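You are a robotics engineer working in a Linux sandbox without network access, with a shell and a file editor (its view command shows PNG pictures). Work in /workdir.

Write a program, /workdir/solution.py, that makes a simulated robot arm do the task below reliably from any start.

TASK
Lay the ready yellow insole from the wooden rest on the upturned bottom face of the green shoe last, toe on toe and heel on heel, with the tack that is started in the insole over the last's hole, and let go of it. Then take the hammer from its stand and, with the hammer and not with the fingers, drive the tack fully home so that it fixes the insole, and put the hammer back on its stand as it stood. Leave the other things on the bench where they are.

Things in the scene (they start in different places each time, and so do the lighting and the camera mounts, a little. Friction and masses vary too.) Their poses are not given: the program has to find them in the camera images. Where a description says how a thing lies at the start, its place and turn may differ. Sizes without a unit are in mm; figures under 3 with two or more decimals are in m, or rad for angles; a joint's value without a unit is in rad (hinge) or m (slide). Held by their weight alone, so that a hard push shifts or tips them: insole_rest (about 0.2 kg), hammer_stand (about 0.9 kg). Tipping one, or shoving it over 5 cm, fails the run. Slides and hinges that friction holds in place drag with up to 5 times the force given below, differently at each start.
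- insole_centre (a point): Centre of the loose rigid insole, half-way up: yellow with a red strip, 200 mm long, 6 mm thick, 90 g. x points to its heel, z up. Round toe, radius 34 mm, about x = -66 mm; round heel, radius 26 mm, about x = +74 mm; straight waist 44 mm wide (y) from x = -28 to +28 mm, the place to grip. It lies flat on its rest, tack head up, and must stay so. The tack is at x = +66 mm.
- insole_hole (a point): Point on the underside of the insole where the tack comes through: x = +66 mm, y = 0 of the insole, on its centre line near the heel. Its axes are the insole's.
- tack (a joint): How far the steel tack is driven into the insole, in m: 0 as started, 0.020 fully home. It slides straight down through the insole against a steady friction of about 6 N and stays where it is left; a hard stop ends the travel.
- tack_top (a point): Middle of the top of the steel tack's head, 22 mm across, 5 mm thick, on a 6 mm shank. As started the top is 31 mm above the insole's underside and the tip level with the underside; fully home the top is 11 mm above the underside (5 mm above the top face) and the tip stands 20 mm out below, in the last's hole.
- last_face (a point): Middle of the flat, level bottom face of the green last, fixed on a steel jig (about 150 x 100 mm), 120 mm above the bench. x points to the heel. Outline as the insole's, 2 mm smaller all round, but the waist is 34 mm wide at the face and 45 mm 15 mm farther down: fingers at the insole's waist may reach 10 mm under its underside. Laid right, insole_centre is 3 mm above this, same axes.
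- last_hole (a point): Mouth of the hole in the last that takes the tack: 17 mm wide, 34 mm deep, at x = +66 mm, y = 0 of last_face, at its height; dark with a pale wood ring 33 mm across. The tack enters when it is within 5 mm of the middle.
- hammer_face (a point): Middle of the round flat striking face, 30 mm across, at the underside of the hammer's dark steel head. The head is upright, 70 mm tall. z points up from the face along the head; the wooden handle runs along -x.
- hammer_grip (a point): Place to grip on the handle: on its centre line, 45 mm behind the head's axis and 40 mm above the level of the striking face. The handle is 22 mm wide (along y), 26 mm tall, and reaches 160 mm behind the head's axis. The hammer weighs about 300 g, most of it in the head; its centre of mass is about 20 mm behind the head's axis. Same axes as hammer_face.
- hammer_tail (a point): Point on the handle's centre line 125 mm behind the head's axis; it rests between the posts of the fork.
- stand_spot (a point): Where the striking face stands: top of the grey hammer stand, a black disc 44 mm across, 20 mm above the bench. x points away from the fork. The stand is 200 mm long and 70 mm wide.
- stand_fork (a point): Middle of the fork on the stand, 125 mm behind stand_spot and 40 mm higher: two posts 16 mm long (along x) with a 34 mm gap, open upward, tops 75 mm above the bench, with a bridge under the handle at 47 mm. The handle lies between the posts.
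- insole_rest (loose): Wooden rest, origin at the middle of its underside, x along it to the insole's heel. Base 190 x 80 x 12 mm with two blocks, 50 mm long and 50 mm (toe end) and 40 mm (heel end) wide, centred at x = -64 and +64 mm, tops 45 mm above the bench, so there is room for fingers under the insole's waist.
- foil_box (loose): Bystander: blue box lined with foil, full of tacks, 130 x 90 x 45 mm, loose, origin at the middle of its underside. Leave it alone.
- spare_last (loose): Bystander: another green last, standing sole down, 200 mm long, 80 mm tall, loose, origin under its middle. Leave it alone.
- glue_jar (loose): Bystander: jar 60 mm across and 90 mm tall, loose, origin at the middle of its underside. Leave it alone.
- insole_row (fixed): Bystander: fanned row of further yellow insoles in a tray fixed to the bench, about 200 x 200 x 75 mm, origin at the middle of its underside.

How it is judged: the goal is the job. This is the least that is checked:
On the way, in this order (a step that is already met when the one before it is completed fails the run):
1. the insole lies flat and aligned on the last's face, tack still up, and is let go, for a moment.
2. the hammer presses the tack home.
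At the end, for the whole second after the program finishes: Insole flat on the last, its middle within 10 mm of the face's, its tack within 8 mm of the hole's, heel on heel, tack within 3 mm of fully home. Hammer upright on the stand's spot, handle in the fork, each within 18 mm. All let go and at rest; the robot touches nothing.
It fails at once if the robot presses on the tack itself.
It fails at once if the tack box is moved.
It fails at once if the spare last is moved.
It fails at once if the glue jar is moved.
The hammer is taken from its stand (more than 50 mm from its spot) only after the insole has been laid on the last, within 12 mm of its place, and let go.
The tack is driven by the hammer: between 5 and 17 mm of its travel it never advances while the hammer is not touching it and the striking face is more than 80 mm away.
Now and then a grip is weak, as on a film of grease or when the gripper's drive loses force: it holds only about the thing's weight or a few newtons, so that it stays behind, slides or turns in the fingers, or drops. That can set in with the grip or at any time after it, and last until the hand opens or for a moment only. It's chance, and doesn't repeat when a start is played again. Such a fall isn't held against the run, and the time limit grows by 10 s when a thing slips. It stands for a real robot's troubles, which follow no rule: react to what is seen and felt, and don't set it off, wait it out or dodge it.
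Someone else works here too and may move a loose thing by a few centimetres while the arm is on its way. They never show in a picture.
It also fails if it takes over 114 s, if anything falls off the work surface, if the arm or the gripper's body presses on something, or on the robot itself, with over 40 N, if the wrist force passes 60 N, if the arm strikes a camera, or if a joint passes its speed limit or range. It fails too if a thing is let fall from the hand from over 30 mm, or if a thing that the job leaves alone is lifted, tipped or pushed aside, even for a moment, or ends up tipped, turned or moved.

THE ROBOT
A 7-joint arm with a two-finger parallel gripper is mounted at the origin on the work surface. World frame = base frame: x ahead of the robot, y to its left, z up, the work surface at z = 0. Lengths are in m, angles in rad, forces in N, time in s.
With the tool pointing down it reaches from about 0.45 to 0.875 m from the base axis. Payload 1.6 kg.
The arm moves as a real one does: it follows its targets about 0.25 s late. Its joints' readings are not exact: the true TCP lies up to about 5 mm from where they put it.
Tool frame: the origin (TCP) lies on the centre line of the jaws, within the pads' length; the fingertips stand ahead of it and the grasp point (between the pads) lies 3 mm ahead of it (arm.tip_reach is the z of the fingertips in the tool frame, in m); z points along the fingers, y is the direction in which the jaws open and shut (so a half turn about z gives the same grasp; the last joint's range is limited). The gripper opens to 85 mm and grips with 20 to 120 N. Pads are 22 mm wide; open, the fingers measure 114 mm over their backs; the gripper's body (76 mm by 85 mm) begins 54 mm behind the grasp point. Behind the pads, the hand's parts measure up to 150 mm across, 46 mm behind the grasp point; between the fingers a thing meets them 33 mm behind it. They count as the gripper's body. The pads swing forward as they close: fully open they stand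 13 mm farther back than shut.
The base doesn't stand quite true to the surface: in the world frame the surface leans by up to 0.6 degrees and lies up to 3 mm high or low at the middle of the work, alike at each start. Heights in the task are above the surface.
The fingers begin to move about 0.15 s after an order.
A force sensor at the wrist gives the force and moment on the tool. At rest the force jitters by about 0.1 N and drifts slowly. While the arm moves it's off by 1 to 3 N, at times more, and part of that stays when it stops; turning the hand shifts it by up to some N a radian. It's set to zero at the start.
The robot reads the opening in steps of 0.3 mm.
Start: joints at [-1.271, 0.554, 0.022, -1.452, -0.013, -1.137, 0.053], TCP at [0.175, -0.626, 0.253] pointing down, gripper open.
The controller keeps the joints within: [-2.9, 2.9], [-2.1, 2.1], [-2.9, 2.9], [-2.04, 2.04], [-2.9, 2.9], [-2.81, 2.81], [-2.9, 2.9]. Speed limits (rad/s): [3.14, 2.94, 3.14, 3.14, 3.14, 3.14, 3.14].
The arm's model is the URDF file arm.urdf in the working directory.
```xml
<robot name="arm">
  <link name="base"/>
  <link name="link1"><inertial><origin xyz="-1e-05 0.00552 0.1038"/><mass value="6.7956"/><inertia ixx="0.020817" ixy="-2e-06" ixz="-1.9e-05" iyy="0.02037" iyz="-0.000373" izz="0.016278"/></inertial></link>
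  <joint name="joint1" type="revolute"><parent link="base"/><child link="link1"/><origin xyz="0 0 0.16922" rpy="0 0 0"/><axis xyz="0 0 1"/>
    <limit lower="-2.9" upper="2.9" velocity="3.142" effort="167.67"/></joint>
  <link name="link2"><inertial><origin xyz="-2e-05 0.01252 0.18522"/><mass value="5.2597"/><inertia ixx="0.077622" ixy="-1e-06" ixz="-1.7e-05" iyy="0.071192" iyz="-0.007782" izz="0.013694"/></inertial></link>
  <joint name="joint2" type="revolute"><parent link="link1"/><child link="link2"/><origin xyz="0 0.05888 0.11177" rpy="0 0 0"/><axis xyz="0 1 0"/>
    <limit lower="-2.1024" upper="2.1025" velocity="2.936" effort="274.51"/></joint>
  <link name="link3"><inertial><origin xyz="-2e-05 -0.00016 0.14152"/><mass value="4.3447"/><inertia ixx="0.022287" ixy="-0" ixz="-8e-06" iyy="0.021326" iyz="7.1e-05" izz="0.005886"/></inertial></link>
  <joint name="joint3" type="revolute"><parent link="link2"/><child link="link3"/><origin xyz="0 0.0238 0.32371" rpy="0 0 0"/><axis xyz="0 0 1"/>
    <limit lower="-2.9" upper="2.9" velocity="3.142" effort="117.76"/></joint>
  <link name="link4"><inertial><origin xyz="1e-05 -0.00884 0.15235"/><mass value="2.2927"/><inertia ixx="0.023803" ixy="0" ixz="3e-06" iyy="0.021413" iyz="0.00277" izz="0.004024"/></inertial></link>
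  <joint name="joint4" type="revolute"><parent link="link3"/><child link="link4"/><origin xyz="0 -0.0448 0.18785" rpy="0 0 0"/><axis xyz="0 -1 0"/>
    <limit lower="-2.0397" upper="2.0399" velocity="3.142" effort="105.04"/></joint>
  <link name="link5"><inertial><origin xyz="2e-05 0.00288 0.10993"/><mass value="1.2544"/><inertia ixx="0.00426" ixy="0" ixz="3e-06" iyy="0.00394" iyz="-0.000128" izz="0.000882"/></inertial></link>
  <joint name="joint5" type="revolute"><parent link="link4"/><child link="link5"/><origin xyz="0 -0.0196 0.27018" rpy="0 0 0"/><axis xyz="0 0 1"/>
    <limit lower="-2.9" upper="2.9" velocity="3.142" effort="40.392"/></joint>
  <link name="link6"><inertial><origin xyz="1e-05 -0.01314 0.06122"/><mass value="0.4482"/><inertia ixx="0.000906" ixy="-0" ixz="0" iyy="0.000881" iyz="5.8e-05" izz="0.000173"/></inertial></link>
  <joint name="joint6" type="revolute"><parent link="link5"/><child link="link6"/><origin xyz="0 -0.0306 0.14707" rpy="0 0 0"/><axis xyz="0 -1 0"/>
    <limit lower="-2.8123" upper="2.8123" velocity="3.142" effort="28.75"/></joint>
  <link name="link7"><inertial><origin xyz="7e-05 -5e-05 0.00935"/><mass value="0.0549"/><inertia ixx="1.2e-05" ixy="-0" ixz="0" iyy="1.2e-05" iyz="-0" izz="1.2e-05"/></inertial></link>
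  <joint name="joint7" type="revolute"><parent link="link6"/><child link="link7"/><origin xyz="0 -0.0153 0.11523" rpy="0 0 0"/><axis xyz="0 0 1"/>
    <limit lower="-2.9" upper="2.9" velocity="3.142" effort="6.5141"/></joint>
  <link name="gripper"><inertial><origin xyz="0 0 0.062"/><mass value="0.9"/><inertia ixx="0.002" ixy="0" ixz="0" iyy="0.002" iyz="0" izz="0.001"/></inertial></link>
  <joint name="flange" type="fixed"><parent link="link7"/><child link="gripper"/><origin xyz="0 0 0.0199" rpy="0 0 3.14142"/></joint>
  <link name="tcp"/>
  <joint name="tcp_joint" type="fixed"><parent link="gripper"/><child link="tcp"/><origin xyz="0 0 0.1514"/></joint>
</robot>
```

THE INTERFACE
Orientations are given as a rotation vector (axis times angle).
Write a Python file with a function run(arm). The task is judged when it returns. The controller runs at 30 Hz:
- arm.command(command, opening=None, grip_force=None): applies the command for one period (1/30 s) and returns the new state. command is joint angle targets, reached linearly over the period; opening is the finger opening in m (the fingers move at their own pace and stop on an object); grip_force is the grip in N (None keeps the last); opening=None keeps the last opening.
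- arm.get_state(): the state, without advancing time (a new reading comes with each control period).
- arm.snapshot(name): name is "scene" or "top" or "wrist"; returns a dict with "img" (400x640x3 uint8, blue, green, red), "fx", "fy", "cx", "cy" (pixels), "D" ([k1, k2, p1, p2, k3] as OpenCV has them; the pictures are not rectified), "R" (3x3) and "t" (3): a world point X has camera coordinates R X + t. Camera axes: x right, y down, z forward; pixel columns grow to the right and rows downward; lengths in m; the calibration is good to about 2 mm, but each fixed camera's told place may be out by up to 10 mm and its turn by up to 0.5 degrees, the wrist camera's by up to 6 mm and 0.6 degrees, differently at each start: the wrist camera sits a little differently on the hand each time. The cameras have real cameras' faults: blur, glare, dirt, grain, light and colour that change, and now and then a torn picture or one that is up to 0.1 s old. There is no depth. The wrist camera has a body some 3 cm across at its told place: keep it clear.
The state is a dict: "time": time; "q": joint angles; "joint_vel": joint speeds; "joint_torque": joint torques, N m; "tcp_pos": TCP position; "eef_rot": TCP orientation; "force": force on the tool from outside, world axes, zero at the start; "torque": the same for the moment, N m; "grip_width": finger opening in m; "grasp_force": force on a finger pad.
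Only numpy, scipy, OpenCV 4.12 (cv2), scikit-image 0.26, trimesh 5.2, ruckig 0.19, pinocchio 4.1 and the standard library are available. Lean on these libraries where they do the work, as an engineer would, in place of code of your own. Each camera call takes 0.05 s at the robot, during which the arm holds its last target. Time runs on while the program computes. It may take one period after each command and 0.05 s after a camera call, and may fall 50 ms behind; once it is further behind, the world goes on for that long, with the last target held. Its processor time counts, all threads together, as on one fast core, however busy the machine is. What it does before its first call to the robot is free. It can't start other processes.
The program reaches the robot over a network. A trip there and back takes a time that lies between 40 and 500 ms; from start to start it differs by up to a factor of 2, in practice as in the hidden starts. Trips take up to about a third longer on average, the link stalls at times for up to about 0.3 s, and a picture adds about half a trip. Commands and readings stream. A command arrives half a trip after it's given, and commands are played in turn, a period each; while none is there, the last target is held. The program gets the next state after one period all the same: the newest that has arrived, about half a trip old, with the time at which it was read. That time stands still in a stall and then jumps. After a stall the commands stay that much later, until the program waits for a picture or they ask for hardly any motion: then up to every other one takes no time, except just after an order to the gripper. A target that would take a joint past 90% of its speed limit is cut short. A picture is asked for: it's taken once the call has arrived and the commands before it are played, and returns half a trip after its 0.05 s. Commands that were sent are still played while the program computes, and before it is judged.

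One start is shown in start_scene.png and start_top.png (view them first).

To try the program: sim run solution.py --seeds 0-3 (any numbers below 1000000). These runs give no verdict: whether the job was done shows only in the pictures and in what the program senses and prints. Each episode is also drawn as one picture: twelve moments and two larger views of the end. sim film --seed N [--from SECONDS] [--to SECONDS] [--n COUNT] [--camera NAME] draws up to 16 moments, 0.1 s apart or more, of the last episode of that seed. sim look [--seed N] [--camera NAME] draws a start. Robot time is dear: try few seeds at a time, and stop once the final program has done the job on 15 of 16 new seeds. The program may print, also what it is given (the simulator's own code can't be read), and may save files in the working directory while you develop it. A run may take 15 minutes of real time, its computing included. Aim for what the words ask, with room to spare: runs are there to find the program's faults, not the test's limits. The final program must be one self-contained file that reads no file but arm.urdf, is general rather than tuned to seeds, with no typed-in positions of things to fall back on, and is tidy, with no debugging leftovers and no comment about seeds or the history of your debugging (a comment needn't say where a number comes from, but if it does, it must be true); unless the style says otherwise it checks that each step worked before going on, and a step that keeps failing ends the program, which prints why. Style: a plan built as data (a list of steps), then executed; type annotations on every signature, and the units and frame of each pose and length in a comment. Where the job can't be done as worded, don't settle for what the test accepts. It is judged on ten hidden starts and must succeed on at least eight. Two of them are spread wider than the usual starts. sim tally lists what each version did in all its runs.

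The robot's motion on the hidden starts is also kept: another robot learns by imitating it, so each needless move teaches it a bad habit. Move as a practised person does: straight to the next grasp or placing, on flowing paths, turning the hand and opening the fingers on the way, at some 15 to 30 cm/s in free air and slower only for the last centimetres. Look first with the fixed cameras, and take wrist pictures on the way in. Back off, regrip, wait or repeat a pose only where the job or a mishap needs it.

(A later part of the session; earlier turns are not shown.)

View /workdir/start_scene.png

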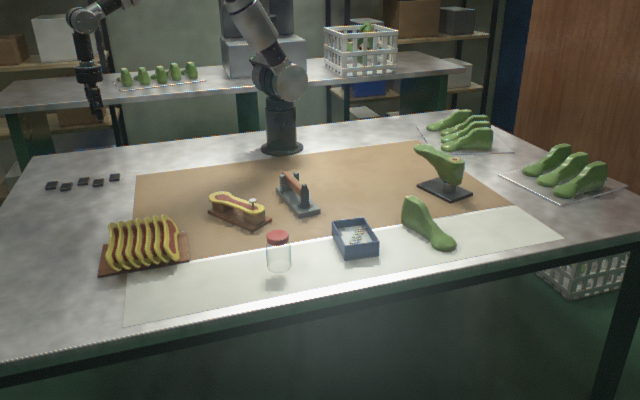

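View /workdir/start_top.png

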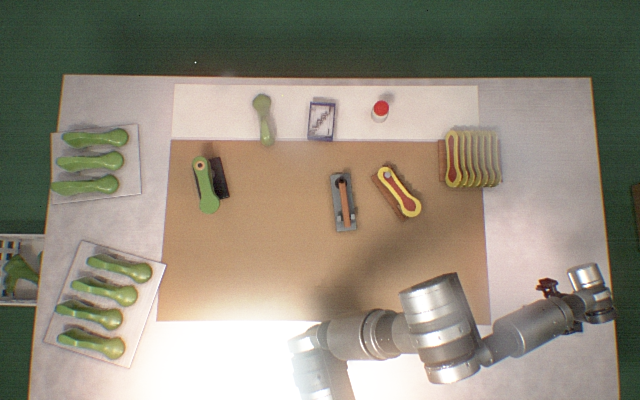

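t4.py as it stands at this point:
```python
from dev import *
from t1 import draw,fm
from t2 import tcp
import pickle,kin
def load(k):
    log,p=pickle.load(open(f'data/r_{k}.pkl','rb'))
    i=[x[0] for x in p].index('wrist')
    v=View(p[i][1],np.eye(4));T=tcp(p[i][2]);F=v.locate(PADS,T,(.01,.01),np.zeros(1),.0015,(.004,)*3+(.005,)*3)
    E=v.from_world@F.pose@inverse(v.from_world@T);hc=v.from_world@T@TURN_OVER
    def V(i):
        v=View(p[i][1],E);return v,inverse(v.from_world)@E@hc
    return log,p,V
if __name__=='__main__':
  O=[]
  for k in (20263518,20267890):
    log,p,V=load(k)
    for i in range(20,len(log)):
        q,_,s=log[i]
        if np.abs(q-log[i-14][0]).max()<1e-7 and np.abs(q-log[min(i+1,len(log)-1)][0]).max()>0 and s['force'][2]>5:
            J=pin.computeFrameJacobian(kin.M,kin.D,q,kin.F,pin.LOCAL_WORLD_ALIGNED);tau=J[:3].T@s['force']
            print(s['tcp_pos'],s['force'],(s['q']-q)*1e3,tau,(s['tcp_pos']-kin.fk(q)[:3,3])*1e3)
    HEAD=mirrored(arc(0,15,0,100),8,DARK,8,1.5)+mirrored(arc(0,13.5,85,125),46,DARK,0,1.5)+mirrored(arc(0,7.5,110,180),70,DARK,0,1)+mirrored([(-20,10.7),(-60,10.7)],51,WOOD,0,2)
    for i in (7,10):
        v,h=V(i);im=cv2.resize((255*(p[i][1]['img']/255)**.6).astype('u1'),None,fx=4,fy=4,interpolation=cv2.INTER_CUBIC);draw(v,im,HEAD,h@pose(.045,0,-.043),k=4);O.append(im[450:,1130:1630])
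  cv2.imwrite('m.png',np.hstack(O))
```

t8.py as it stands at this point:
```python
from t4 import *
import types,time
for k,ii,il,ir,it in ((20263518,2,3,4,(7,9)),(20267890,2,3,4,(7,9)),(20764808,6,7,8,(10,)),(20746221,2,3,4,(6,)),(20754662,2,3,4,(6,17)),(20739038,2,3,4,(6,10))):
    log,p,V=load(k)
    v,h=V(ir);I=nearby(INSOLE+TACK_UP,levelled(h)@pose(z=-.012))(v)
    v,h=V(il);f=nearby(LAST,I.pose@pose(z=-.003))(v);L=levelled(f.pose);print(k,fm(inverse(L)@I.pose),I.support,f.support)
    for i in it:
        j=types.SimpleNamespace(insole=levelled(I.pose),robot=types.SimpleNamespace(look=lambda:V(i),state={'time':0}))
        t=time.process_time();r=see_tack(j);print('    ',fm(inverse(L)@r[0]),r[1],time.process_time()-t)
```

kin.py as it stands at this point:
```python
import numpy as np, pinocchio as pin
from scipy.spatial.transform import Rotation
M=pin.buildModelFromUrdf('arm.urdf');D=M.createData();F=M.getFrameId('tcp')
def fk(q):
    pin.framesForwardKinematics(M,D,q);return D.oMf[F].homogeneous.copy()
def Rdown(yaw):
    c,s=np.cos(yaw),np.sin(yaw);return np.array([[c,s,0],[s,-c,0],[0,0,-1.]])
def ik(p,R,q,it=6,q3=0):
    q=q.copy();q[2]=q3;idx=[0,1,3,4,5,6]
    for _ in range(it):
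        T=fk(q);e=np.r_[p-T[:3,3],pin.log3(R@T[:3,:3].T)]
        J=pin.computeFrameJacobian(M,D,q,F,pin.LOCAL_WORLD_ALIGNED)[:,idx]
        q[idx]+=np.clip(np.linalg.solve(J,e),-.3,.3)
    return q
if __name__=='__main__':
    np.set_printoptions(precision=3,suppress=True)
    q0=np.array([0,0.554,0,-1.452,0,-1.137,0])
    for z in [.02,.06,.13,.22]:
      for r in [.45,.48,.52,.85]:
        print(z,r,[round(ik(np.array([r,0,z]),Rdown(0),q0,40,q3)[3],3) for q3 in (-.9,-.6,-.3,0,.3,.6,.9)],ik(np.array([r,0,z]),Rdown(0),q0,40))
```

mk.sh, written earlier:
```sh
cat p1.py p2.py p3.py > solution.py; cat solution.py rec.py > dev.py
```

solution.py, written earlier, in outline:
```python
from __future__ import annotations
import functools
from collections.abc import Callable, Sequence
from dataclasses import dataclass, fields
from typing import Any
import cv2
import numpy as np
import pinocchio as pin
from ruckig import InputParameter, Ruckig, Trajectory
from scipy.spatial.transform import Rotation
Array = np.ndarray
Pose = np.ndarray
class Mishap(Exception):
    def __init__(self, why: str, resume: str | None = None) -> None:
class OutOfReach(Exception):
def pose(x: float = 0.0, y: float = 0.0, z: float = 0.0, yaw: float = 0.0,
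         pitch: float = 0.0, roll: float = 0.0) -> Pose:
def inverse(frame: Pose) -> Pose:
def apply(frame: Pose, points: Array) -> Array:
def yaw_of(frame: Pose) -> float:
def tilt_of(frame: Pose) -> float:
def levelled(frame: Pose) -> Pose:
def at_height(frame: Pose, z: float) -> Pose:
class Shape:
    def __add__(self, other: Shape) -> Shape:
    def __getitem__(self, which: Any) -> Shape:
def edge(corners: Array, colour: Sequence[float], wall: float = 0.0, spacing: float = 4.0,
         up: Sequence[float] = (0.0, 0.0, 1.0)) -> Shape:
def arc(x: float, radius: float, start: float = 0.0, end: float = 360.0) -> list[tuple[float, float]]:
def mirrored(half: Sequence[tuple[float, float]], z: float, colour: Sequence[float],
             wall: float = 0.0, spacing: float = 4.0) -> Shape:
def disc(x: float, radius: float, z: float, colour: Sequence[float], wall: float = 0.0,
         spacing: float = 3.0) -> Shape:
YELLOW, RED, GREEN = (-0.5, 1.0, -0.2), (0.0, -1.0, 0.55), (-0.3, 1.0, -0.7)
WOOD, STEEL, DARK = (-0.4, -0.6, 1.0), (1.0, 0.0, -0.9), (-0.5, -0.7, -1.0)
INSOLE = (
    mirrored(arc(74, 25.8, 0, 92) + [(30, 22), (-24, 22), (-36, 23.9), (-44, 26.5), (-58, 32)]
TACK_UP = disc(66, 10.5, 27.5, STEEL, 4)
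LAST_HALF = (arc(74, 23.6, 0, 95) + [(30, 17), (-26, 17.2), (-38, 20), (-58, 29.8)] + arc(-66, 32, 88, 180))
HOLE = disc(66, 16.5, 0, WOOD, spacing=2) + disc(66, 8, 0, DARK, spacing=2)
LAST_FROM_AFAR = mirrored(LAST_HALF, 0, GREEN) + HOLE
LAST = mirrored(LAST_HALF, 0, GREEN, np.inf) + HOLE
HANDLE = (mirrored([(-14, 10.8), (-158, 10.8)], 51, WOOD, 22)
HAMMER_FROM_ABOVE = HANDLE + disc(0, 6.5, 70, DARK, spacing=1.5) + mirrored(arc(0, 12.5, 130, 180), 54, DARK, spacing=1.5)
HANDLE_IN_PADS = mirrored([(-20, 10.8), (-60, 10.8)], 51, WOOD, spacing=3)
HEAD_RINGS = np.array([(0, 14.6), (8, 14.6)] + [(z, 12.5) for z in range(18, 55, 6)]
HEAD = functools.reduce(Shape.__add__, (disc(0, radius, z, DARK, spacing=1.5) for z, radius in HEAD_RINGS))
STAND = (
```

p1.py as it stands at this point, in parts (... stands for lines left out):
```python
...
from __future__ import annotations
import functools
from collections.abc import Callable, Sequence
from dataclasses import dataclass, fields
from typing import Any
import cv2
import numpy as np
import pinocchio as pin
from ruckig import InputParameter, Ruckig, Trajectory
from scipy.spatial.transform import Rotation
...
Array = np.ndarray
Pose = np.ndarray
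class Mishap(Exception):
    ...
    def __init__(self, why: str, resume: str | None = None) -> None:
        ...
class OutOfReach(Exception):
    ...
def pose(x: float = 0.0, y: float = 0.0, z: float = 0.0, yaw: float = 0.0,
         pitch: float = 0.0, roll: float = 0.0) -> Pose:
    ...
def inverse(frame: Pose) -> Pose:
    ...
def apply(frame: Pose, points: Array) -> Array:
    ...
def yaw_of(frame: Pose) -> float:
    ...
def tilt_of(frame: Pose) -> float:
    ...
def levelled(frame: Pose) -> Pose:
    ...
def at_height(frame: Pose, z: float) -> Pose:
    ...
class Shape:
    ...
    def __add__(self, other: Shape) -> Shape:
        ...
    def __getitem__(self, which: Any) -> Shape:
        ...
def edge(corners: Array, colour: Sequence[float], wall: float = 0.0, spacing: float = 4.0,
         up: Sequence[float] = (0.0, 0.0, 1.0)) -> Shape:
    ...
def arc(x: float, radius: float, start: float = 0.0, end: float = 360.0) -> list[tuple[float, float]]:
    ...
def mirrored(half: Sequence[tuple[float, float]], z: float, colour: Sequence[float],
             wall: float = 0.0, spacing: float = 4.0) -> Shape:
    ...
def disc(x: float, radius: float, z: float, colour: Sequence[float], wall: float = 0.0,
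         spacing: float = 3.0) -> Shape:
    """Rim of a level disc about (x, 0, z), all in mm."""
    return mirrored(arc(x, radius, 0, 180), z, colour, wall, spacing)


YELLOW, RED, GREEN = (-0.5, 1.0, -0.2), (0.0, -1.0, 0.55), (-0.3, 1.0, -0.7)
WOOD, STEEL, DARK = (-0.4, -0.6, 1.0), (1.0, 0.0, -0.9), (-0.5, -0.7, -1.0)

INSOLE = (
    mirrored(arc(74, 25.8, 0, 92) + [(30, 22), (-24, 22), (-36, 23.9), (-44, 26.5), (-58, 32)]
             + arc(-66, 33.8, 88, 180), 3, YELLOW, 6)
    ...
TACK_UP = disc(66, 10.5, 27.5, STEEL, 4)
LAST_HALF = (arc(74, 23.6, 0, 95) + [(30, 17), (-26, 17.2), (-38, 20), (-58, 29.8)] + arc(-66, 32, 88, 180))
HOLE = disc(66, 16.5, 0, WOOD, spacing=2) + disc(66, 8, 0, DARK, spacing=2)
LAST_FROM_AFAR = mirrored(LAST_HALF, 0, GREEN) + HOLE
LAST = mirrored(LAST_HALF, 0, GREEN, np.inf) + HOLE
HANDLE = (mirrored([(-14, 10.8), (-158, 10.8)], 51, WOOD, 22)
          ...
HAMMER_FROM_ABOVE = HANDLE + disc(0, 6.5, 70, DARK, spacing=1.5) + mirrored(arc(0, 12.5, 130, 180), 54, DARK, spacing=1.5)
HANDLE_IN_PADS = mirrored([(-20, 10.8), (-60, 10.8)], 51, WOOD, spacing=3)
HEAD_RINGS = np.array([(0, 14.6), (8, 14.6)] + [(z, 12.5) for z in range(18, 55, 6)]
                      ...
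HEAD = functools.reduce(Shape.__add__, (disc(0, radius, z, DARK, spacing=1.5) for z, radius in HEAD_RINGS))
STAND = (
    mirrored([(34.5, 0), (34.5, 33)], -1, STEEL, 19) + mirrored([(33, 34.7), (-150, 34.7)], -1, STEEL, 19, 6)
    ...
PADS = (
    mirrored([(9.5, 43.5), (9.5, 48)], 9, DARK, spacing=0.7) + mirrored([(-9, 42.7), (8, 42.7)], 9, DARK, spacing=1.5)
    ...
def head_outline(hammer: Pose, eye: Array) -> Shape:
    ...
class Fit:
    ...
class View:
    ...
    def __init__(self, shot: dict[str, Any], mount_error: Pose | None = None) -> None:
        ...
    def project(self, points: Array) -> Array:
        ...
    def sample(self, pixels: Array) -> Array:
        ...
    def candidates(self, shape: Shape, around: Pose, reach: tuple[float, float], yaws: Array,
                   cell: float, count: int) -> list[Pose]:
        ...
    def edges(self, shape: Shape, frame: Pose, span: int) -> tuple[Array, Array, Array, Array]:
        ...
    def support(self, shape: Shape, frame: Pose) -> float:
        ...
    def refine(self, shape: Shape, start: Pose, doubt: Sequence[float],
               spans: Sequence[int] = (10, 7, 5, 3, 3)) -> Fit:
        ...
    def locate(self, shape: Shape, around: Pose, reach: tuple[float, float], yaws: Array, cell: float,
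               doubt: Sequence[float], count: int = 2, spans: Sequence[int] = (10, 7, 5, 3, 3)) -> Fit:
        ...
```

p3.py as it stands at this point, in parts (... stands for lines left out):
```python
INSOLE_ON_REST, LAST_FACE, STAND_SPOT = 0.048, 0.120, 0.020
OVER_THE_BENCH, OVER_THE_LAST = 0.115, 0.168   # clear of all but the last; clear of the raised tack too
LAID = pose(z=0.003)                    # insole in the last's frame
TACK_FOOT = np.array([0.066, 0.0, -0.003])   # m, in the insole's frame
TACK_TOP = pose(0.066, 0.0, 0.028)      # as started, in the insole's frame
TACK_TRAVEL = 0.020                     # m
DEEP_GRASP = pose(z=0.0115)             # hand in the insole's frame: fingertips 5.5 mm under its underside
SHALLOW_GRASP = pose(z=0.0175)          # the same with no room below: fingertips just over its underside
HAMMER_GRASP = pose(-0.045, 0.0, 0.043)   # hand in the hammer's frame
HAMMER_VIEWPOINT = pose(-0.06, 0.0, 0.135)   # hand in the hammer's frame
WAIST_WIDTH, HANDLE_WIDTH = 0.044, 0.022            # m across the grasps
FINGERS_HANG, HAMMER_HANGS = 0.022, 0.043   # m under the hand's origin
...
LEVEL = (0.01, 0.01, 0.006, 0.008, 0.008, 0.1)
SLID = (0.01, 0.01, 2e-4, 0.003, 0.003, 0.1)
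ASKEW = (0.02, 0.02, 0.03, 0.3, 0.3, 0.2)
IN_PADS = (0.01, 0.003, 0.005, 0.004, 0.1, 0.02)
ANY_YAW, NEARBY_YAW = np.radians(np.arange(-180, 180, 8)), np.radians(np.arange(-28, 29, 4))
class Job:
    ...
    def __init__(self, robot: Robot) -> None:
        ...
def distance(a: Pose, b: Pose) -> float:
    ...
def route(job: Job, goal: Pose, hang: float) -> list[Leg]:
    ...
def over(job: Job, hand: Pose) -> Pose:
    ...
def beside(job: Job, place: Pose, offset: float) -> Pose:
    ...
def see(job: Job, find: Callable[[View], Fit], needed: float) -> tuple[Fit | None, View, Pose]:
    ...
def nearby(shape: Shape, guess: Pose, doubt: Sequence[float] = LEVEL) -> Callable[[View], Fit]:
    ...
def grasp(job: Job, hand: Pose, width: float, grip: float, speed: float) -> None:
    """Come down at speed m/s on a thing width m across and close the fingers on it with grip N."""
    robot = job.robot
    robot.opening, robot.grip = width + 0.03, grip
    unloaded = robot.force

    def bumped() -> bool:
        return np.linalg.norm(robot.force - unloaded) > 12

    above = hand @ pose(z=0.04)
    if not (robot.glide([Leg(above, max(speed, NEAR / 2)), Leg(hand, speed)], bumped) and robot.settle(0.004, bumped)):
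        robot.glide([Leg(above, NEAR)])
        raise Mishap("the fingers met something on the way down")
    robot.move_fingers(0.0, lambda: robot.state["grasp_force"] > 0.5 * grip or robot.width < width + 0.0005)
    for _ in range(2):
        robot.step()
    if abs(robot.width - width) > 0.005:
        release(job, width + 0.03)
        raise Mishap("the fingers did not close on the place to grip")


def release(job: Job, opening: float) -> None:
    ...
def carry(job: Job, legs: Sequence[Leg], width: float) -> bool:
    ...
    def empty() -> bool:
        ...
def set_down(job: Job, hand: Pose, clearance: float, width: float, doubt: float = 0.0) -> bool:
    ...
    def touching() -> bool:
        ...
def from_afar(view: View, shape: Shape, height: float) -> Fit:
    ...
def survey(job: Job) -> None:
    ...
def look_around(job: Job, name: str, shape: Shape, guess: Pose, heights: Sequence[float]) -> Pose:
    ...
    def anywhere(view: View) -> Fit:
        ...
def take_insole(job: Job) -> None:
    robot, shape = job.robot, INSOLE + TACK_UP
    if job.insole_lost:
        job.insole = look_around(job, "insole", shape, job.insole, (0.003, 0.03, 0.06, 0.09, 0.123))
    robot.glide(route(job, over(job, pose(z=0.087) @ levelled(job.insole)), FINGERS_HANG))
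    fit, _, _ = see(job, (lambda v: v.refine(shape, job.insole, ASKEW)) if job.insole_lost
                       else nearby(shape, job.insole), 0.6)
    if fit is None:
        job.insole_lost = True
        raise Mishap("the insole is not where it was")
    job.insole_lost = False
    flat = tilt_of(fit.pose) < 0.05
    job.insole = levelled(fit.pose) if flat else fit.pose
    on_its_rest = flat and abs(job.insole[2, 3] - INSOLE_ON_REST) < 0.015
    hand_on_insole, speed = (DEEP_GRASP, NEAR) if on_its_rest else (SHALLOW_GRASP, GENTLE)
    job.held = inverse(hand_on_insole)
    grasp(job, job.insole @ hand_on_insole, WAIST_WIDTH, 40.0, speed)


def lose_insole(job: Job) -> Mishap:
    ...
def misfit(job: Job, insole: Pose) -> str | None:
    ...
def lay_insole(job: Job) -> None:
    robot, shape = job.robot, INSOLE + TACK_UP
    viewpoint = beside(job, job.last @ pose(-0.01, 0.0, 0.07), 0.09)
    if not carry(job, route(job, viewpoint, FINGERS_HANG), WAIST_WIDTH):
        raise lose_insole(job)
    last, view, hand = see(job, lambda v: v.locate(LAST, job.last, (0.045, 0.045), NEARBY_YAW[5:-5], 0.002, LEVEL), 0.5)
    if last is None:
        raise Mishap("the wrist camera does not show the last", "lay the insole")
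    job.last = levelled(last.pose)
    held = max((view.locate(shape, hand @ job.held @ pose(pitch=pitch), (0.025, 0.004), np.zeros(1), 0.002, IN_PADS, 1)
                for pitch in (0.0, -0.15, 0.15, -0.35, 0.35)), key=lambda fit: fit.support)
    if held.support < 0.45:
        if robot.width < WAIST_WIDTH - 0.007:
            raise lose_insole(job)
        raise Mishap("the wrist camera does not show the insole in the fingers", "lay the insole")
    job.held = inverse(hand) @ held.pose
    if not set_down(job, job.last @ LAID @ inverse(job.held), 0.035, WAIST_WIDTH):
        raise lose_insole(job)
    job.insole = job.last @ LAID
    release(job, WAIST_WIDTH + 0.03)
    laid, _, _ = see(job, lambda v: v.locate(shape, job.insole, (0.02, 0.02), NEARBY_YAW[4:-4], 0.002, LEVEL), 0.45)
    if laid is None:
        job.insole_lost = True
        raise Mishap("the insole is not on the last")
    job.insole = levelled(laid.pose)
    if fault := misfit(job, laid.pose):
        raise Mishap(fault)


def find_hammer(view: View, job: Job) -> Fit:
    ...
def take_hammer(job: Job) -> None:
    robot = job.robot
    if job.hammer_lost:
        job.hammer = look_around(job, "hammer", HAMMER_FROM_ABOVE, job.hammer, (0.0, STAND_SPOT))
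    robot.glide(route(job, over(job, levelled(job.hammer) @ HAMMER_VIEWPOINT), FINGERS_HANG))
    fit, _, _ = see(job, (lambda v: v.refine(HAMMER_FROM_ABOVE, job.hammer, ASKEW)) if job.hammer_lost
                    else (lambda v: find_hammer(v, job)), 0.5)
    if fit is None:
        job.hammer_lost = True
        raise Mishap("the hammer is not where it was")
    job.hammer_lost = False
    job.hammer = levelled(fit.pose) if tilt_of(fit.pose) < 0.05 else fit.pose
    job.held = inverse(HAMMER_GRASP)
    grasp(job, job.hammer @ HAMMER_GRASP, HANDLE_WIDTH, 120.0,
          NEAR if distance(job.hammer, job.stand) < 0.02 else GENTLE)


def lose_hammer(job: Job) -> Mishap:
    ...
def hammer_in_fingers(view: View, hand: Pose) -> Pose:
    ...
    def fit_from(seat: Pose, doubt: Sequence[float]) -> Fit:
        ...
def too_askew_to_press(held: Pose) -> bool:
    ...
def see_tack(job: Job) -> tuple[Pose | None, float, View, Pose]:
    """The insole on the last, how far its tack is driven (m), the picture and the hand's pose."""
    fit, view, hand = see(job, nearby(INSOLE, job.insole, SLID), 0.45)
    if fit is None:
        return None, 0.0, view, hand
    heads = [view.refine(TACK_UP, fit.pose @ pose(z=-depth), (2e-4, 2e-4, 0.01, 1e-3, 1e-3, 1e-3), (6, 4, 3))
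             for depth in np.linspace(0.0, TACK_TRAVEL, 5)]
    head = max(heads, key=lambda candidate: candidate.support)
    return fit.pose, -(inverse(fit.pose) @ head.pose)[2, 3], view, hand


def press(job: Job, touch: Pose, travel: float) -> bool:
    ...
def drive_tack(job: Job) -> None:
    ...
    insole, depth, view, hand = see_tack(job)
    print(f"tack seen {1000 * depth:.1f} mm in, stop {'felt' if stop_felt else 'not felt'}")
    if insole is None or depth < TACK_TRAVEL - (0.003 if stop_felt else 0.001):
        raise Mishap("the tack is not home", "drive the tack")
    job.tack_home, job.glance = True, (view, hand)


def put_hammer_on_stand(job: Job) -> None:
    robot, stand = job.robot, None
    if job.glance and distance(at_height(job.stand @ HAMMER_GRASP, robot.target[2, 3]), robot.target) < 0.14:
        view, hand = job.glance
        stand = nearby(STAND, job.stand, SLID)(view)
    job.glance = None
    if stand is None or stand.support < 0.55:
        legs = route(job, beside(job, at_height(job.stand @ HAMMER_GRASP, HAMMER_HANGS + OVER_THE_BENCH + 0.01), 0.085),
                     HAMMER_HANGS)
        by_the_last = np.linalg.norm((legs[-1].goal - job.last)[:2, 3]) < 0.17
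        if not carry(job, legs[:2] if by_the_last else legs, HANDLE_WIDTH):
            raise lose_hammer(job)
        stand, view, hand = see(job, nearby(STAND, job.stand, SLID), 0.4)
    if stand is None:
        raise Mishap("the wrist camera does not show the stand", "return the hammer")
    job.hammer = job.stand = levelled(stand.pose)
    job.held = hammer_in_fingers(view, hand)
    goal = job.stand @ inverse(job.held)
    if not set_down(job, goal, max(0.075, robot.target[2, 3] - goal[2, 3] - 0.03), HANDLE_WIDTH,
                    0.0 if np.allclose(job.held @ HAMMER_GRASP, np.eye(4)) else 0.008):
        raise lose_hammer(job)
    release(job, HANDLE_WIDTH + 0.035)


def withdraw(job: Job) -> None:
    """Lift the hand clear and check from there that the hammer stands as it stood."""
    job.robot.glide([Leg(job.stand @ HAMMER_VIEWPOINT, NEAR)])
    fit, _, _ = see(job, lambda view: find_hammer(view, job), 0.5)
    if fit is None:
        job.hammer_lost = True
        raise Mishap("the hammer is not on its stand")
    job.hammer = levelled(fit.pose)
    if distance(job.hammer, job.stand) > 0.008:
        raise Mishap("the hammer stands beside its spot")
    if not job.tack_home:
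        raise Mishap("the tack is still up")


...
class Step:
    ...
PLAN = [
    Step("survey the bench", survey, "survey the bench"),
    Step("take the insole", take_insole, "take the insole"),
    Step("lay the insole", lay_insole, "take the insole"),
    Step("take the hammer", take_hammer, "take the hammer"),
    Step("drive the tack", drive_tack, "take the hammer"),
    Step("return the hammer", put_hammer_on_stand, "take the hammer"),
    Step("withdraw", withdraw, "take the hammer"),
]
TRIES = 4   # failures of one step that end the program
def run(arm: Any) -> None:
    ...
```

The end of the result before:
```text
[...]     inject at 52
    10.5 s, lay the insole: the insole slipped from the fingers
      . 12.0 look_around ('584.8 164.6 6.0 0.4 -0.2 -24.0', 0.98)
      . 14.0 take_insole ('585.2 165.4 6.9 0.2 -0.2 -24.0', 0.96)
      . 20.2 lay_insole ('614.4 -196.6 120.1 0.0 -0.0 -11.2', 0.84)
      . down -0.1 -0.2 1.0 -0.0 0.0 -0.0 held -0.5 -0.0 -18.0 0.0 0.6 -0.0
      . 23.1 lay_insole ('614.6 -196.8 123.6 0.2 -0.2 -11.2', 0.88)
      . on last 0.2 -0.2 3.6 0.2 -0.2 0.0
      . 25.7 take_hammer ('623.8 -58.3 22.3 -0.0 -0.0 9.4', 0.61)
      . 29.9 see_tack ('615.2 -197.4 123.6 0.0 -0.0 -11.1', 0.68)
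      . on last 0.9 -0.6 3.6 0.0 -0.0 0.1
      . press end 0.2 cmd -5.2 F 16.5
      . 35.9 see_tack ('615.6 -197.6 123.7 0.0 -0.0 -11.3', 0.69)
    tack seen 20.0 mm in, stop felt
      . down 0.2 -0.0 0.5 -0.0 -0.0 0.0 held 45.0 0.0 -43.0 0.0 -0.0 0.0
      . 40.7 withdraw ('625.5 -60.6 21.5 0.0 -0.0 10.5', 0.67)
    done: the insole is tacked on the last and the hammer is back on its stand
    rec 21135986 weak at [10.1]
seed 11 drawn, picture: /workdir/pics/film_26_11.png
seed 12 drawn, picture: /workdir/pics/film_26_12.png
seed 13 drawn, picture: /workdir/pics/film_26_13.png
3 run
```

```bash
cd /workdir; cat > t12.py <<'E'
from t4 import *
O=[]
for k,i in ((21140462,(8,9)),(21135691,(8,9)),(20966186,(6,7))):
    log,p,V=load(k)
    ii=[j for j,x in enumerate(p) if .018<x[2]['grip_width']<.024][:2];ir=ii[0]-2
    v,h=V(ir);I=levelled(nearby(INSOLE+TACK_UP,levelled(h)@pose(z=-.012))(v).pose)
    for j in ii:
        v,h=V(j);f=nearby(INSOLE,I,SLID)(v);g=nearby(INSOLE[INSOLE.points[:,0]>-.02],I,SLID)(v);print(f.support,g.support,fm(inverse(I)@f.pose),fm(inverse(I)@g.pose))
        im=cv2.resize(p[j][1]['img'],None,fx=2,fy=2);draw(v,im,INSOLE,f.pose,k=2);u=int(v.project(I[:3,3])[0]*2);O.append(im[:,u-160:u+160])
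cv2.imwrite('m.png',np.hstack(O))
E
python t12.py
cat > inj2.py <<'E'
_g=grasp;_n=[0]
def grasp(job,hand,width,grip,speed):
    if grip>100 and not _n[0]:
        _n[0]=1;hand=hand@pose(z=.003,pitch=-.3);print('inject pitched grip');_g(job,hand,width,grip,speed);return
    _g(job,hand,width,grip,speed)
E
cat dev.py inj2.py > dev1.py; sim run dev1.py --seeds 14
```

View /workdir/m.png

```text
0.5 0.6885245901639344 [ 0.1 -1.   0.  -0.  -0.   0.1] [ 0.1 -1.   0.  -0.  -0.   0.1]
0.5380952380952381 0.7540983606557377 [-0.  -1.1  0.  -0.   0.   0. ] [-0.  -1.1  0.  -0.   0.   0.1]
0.5523809523809524 0.7295081967213115 [-0.4 -0.1  0.  -0.  -0.   0.2] [-0.4 -0.1  0.  -0.  -0.   0.2]
0.5523809523809524 0.7049180327868853 [-0.4 -0.1  0.  -0.  -0.   0.1] [-0.4 -0.1  0.  -0.  -0.   0.1]
0.4857142857142857 0.5901639344262295 [ 0.  -0.8  0.  -0.  -0.  -0. ] [-0.2 -0.7  0.  -0.  -0.   0.1]
0.6142857142857143 0.7704918032786885 [-0.1 -0.8 -0.  -0.   0.  -0.2] [-0.3 -0.7  0.  -0.   0.  -0.1]
seed 14: ran (15.47 s, 0.39 s of it while the program computed)
  peaks (forces smoothed over 0.04 s; joint_speed as a share of its limit): {'wrist_N': 8.78, 'joint_speed': 0.32}
  printed:
      . afar 440.9 -185.0 47.9 -0.0 -0.0 22.6 0.98
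      . afar 516.2 173.9 120.2 0.0 -0.0 17.9 0.92
      . afar 572.7 26.9 19.8 0.1 0.1 -6.1 0.89
      . 3.7 take_insole ('443.2 -193.8 48.5 0.2 -0.4 22.2', 0.92)
      . 8.4 lay_insole ('520.3 163.2 123.5 0.1 -0.1 16.6', 0.8)
      . down 0.1 -0.2 0.8 -0.0 -0.0 -0.0 held 0.1 0.0 -11.9 0.1 -0.0 -0.0
      . 10.9 lay_insole ('520.5 163.0 127.0 0.3 0.1 16.6', 0.92)
      . on last 0.1 -0.2 3.5 0.3 0.1 -0.0
      . 13.1 take_hammer ('579.6 15.1 20.7 -0.0 -0.0 -6.4', 0.56)
    inject pitched grip
    giving up in 'take the hammer': the way leads out of the arm's reach
    rec 21167569 weak at []
seed 14 drawn, picture: /workdir/pics/film_27_14.png
1 run
```

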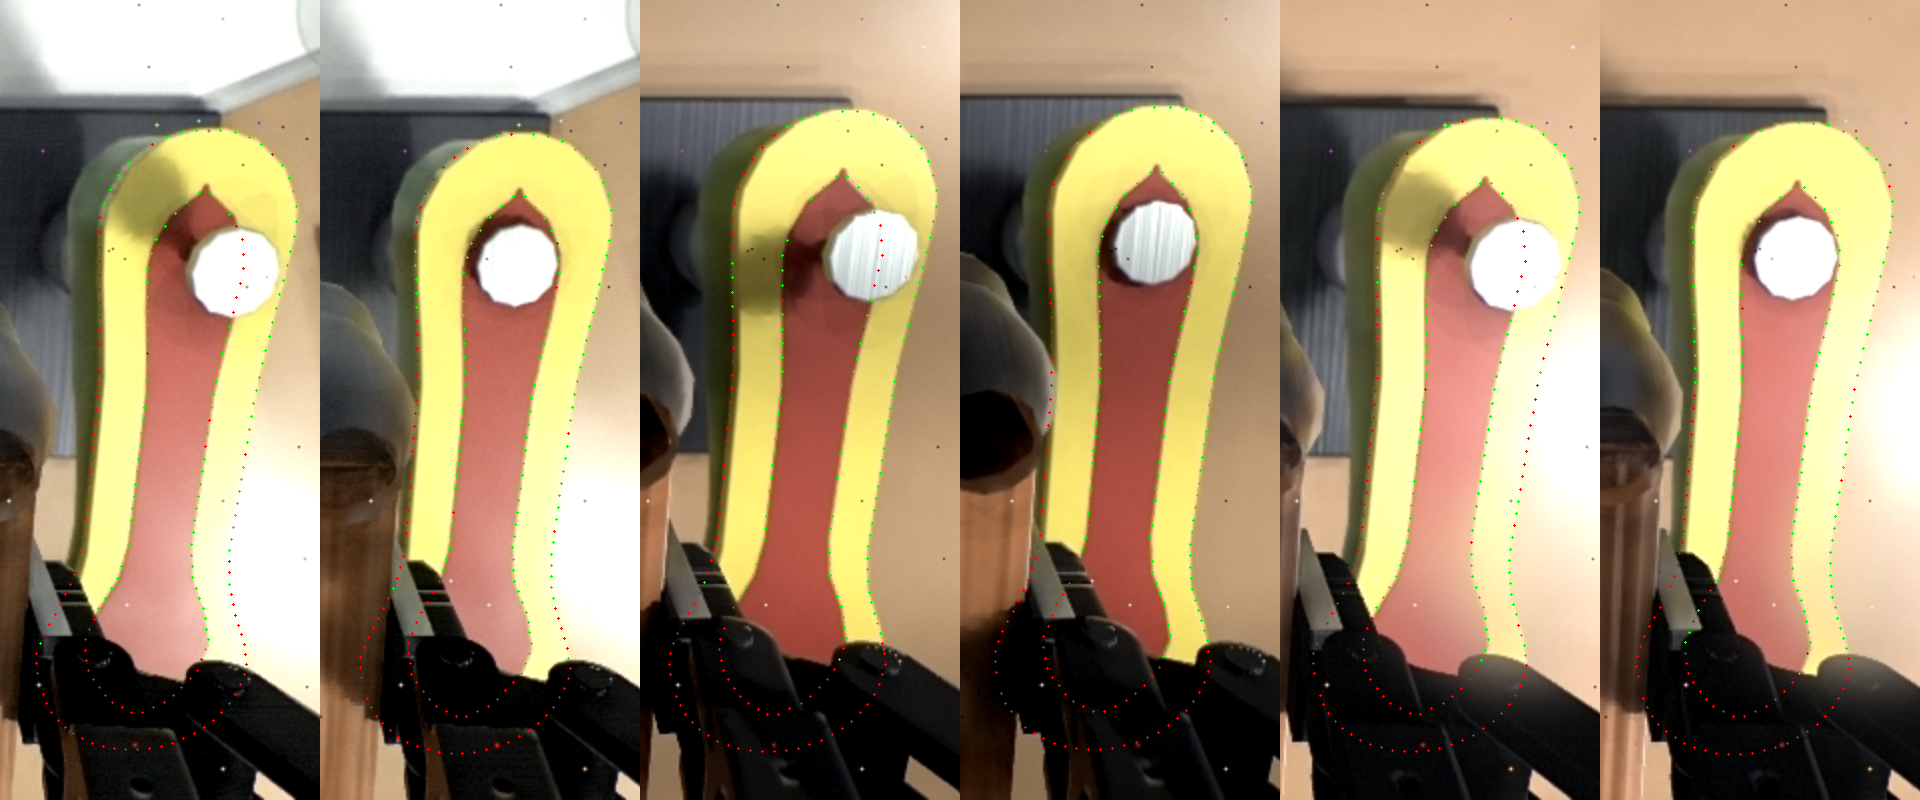

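```bash
cd /workdir; python - <<'E'
def rep(a,b):
    global s
    assert a in s,a
    s=s.replace(a,b)
s=open('p1.py').read()
rep("3, YELLOW, 6)","3, YELLOW)")
rep("TACK_UP =","INSOLE_BUT_TOE = INSOLE[INSOLE.points[:, 0] > -0.025]   # what the hand leaves in view from beside the last\nTACK_UP =")
open('p1.py','w').write(s)
s=open('p3.py').read()
rep("nearby(INSOLE, job.insole, SLID), 0.45","nearby(INSOLE_BUT_TOE, job.insole, SLID), 0.5")
a=s.index('def grasp(');b=s.index('    robot.opening, robot.grip = width')
s=s[:a]+'''def grasp(job: Job, thing: Pose, place: Pose, width: float, grip: float, speed: float) -> None:
    """Come down at speed m/s on a place (hand in the thing's frame) width m across; grip it with grip N.

    The hand follows the thing's yaw and roll only: between the pads its pitch does not matter.
    """
    robot = job.robot
    roll, _, yaw = pin.rpy.matrixToRpy(thing[:3, :3])
    hand = pose(*(thing @ place)[:3, 3], yaw=yaw, roll=roll)
    job.held = inverse(hand) @ thing
'''+s[b:]
rep('''    job.held = inverse(hand_on_insole)
    grasp(job, job.insole @ hand_on_insole,''','''    grasp(job, job.insole, hand_on_insole,''')
rep('''    job.held = inverse(HAMMER_GRASP)
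    grasp(job, job.hammer @ HAMMER_GRASP,''','''    grasp(job, job.hammer, HAMMER_GRASP,''')
rep("    if not set_down(job, job.last @ LAID @ inverse(job.held), 0.035, WAIST_WIDTH):",
"    clearance = 0.035 + 0.1 * np.sin(tilt_of(job.held))   # an insole that has turned swings flat as it lands\n    if not set_down(job, job.last @ LAID @ inverse(levelled(job.held)), clearance, WAIST_WIDTH):")
a=s.index('def put_hammer_on_stand');b=s.index('def withdraw')
s=s[:a]+'''def see_stand(job: Job) -> None:
    """On the way in, find where the stand is now and how the hammer sits in the fingers."""
    robot, stand, find = job.robot, None, nearby(STAND, job.stand, SLID)
    over_stand = at_height(job.stand @ HAMMER_GRASP, robot.target[2, 3])
    if job.glance and distance(over_stand, robot.target) < 0.14:
        view, hand = job.glance
        stand = find(view)
    job.glance = None
    if stand is None or stand.support < 0.55:
        viewpoint = beside(job, over_stand, 0.085)
        if np.linalg.norm((viewpoint - job.last)[:2, 3]) > 0.17:
            viewpoint = at_height(viewpoint, HAMMER_HANGS + OVER_THE_BENCH + 0.01)
        else:
            viewpoint = at_height(viewpoint, HAMMER_HANGS + OVER_THE_LAST)
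        if not carry(job, route(job, viewpoint, HAMMER_HANGS), HANDLE_WIDTH):
            raise lose_hammer(job)
        stand, view, hand = see(job, find, 0.4)
    if stand is None:
        raise Mishap("the wrist camera does not show the stand", "return the hammer")
    job.hammer = job.stand = levelled(stand.pose)
    job.held = hammer_in_fingers(view, hand)


def put_hammer_on_stand(job: Job) -> None:
    """Set the hammer down; if it has turned in the fingers, roll it upright under a light grip."""
    robot = job.robot
    see_stand(job)
    pitch = pin.rpy.matrixToRpy(job.held[:3, :3])[1]
    lands_on = pose(0.015) if pitch > 0 else pose(-0.125, 0.0, 0.027)   # rim of the face, or handle on the bridge
    hands = [levelled(job.stand @ lands_on @ pose(pitch=share * pitch) @ inverse(lands_on) @ inverse(job.held))
             for share in (1.0, 0.5, 0.0)]
    as_gripped = np.allclose(job.held, inverse(HAMMER_GRASP))
    clearance = max(0.075, robot.target[2, 3] - hands[0][2, 3] - 0.03)
    if not set_down(job, hands[0], clearance, HANDLE_WIDTH, 0.0 if as_gripped else 0.008):
        raise lose_hammer(job)
    if abs(pitch) > 0.05:
        robot.grip = 20.0
        felt_off = pose(z=robot.hand[2, 3] - hands[0][2, 3])
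        robot.glide([Leg(felt_off @ hand, 0.02) for hand in hands[1:]], lambda: robot.force[2] > 20)
        robot.settle(0.002)
    release(job, HANDLE_WIDTH + 0.035)


'''+s[b:]
open('p3.py','w').write(s)
E
sh mk.sh; python t12.py; python t8.py | grep -v see_tack
cat > t13.py <<'E'
from solution import *
class A:
    def __init__(s):
        import kin;s.k=kin;s.q=np.array([-1.271,0.554,0.022,-1.452,-0.013,-1.137,0.053]);s.v=0
    def get_state(s):
        T=s.k.fk(s.q);return dict(q=s.q,tcp_pos=T[:3,3],eef_rot=Rotation.from_matrix(T[:3,:3]).as_rotvec())
    def command(s,q,**k): s.v=max(s.v,np.abs(q-s.q).max()*30);s.q=q;return s.get_state()
for r in (.38,.40,.42,.45,.5,.6,.8,.86):
  out=[]
  for b,y,z in ((0,0,.06),(.9,-1.3,.06),(-.9,1.5,.02),(.7,1.,.06),(-.6,-2.5,.02),(.5,-2,.14)):
    a=A();R=Robot(a);G=pose(yaw=b)@pose(r,0,z,y);L=pose(yaw=-b*.5)@pose(.6,0,.2)
    try: R.glide([Leg(at_height(G,.15),CRUISE),Leg(G,NEAR)]);q=a.q.copy();R.glide([Leg(at_height(G,.2),CRUISE),Leg(L,CRUISE)]);out.append(f'{a.v:.1f}/{q[3]:.2f}')
    except OutOfReach: out.append('X')
  print(r,out)
E
python t13.py
```

```text
0.6238095238095238 0.8524590163934426 [ 0.2 -0.9  0.1 -0.1 -0.   0.2] [ 0.2 -0.8  0.1 -0.1 -0.   0.1]
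0.6619047619047619 0.9672131147540983 [ 0.1 -0.9  0.1 -0.1 -0.   0.2] [ 0.1 -0.9  0.1 -0.1 -0.   0.1]
0.6476190476190476 0.860655737704918 [-0.1 -0.1 -0.   0.  -0.   0.1] [-0.1 -0.1 -0.   0.  -0.   0.2]
0.6476190476190476 0.9262295081967213 [-0.2 -0.1  0.   0.  -0.   0.1] [-0.1 -0.1  0.   0.  -0.   0.1]
0.638095238095238 0.7540983606557377 [-0.  -0.5  0.1 -0.1 -0.   0.2] [-0.  -0.5  0.1 -0.1 -0.   0.1]
0.6571428571428571 0.8934426229508197 [-0.1 -0.6  0.1 -0.1 -0.   0.2] [-0.1 -0.5  0.1 -0.1 -0.   0.2]
20263518 [ 0.3  0.4  3.6  0.2  0.2 -0.2] 0.888235294117647 0.823943661971831
     [-0.6  0.2  3.7  0.  -0.  -0.3] 0.0005920651510398223 0.016707075999999876
     [-0.6  0.2  3.7  0.1 -0.  -0.3] 0.019594860335391595 0.019135457999999828
20267890 [0.4 0.4 3.5 0.2 0.3 0.1] 0.8333333333333334 0.7986111111111112
     [-0.1 -0.2  3.5  0.  -0.  -0.1] 0.000982175548284267 0.01861139699999992
     [-0.1 -0.2  3.5  0.1 -0.  -0.1] 0.018965119840546288 0.018144846999999853
20764808 [ 1.   0.6  3.4  0.2  0.3 -0.2] 0.8928571428571429 0.8758620689655172
     [ 0.4  0.4  3.5  0.1 -0.  -0.4] 0.0008609675892787549 0.014315574999999914
20746221 [ 0.  -0.3  3.7  0.   0.2  0.3] 0.8764044943820225 0.8695652173913043
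     [-0.6 -0.8  3.8  0.1 -0.  -0.1] -0.0005895634144241907 0.015212395999999906
20754662 [ 0.5 -0.3  4.3  0.3  0.3  0.2] 0.8430232558139535 0.85
     [ 0.5 -0.5  4.3  0.  -0.   0.5] -0.00014993529862591948 0.015648636000000105
     [ 0.4 -0.5  4.3  0.  -0.   0.4] -4.22942699797868e-05 0.015607715999999883
20739038 [ 0.9  0.2  4.1  0.3  0.3 -0. ] 0.9036144578313253 0.8263888888888888
     [ 0.7  0.1  4.1 -0.  -0.   0.2] 4.2852666566575714e-05 0.01661674599999996
     [ 1.2  0.   4.1 -0.  -0.  -0.1] 0.019782229369766383 0.016663456999999937
0.38 ['X', 'X', 'X', 'X', 'X', 'X']
0.4 ['X', 'X', 'X', 'X', 'X', '1.3/-2.01']
0.42 ['1.4/-1.99', '1.4/-1.99', '1.9/-2.00', '1.4/-1.99', '1.5/-2.00', '1.3/-1.98']
0.45 ['1.3/-1.94', '1.3/-1.94', '1.9/-1.94', '1.3/-1.94', '1.4/-1.94', '1.3/-1.94']
0.5 ['0.9/-1.89', '0.9/-1.89', '1.9/-1.88', '0.9/-1.89', '1.4/-1.88', '1.3/-1.89']
0.6 ['0.7/-1.74', '0.7/-1.74', '1.4/-1.75', '0.7/-1.74', '1.4/-1.75', '1.2/-1.70']
0.8 ['1.0/-1.06', '0.7/-1.06', '1.2/-1.07', '0.7/-1.06', '1.3/-1.07', '1.0/-1.02']
0.86 ['1.3/-0.77', '0.7/-0.77', '1.1/-0.78', '0.7/-0.77', '1.2/-0.78', '0.9/-0.71']
```

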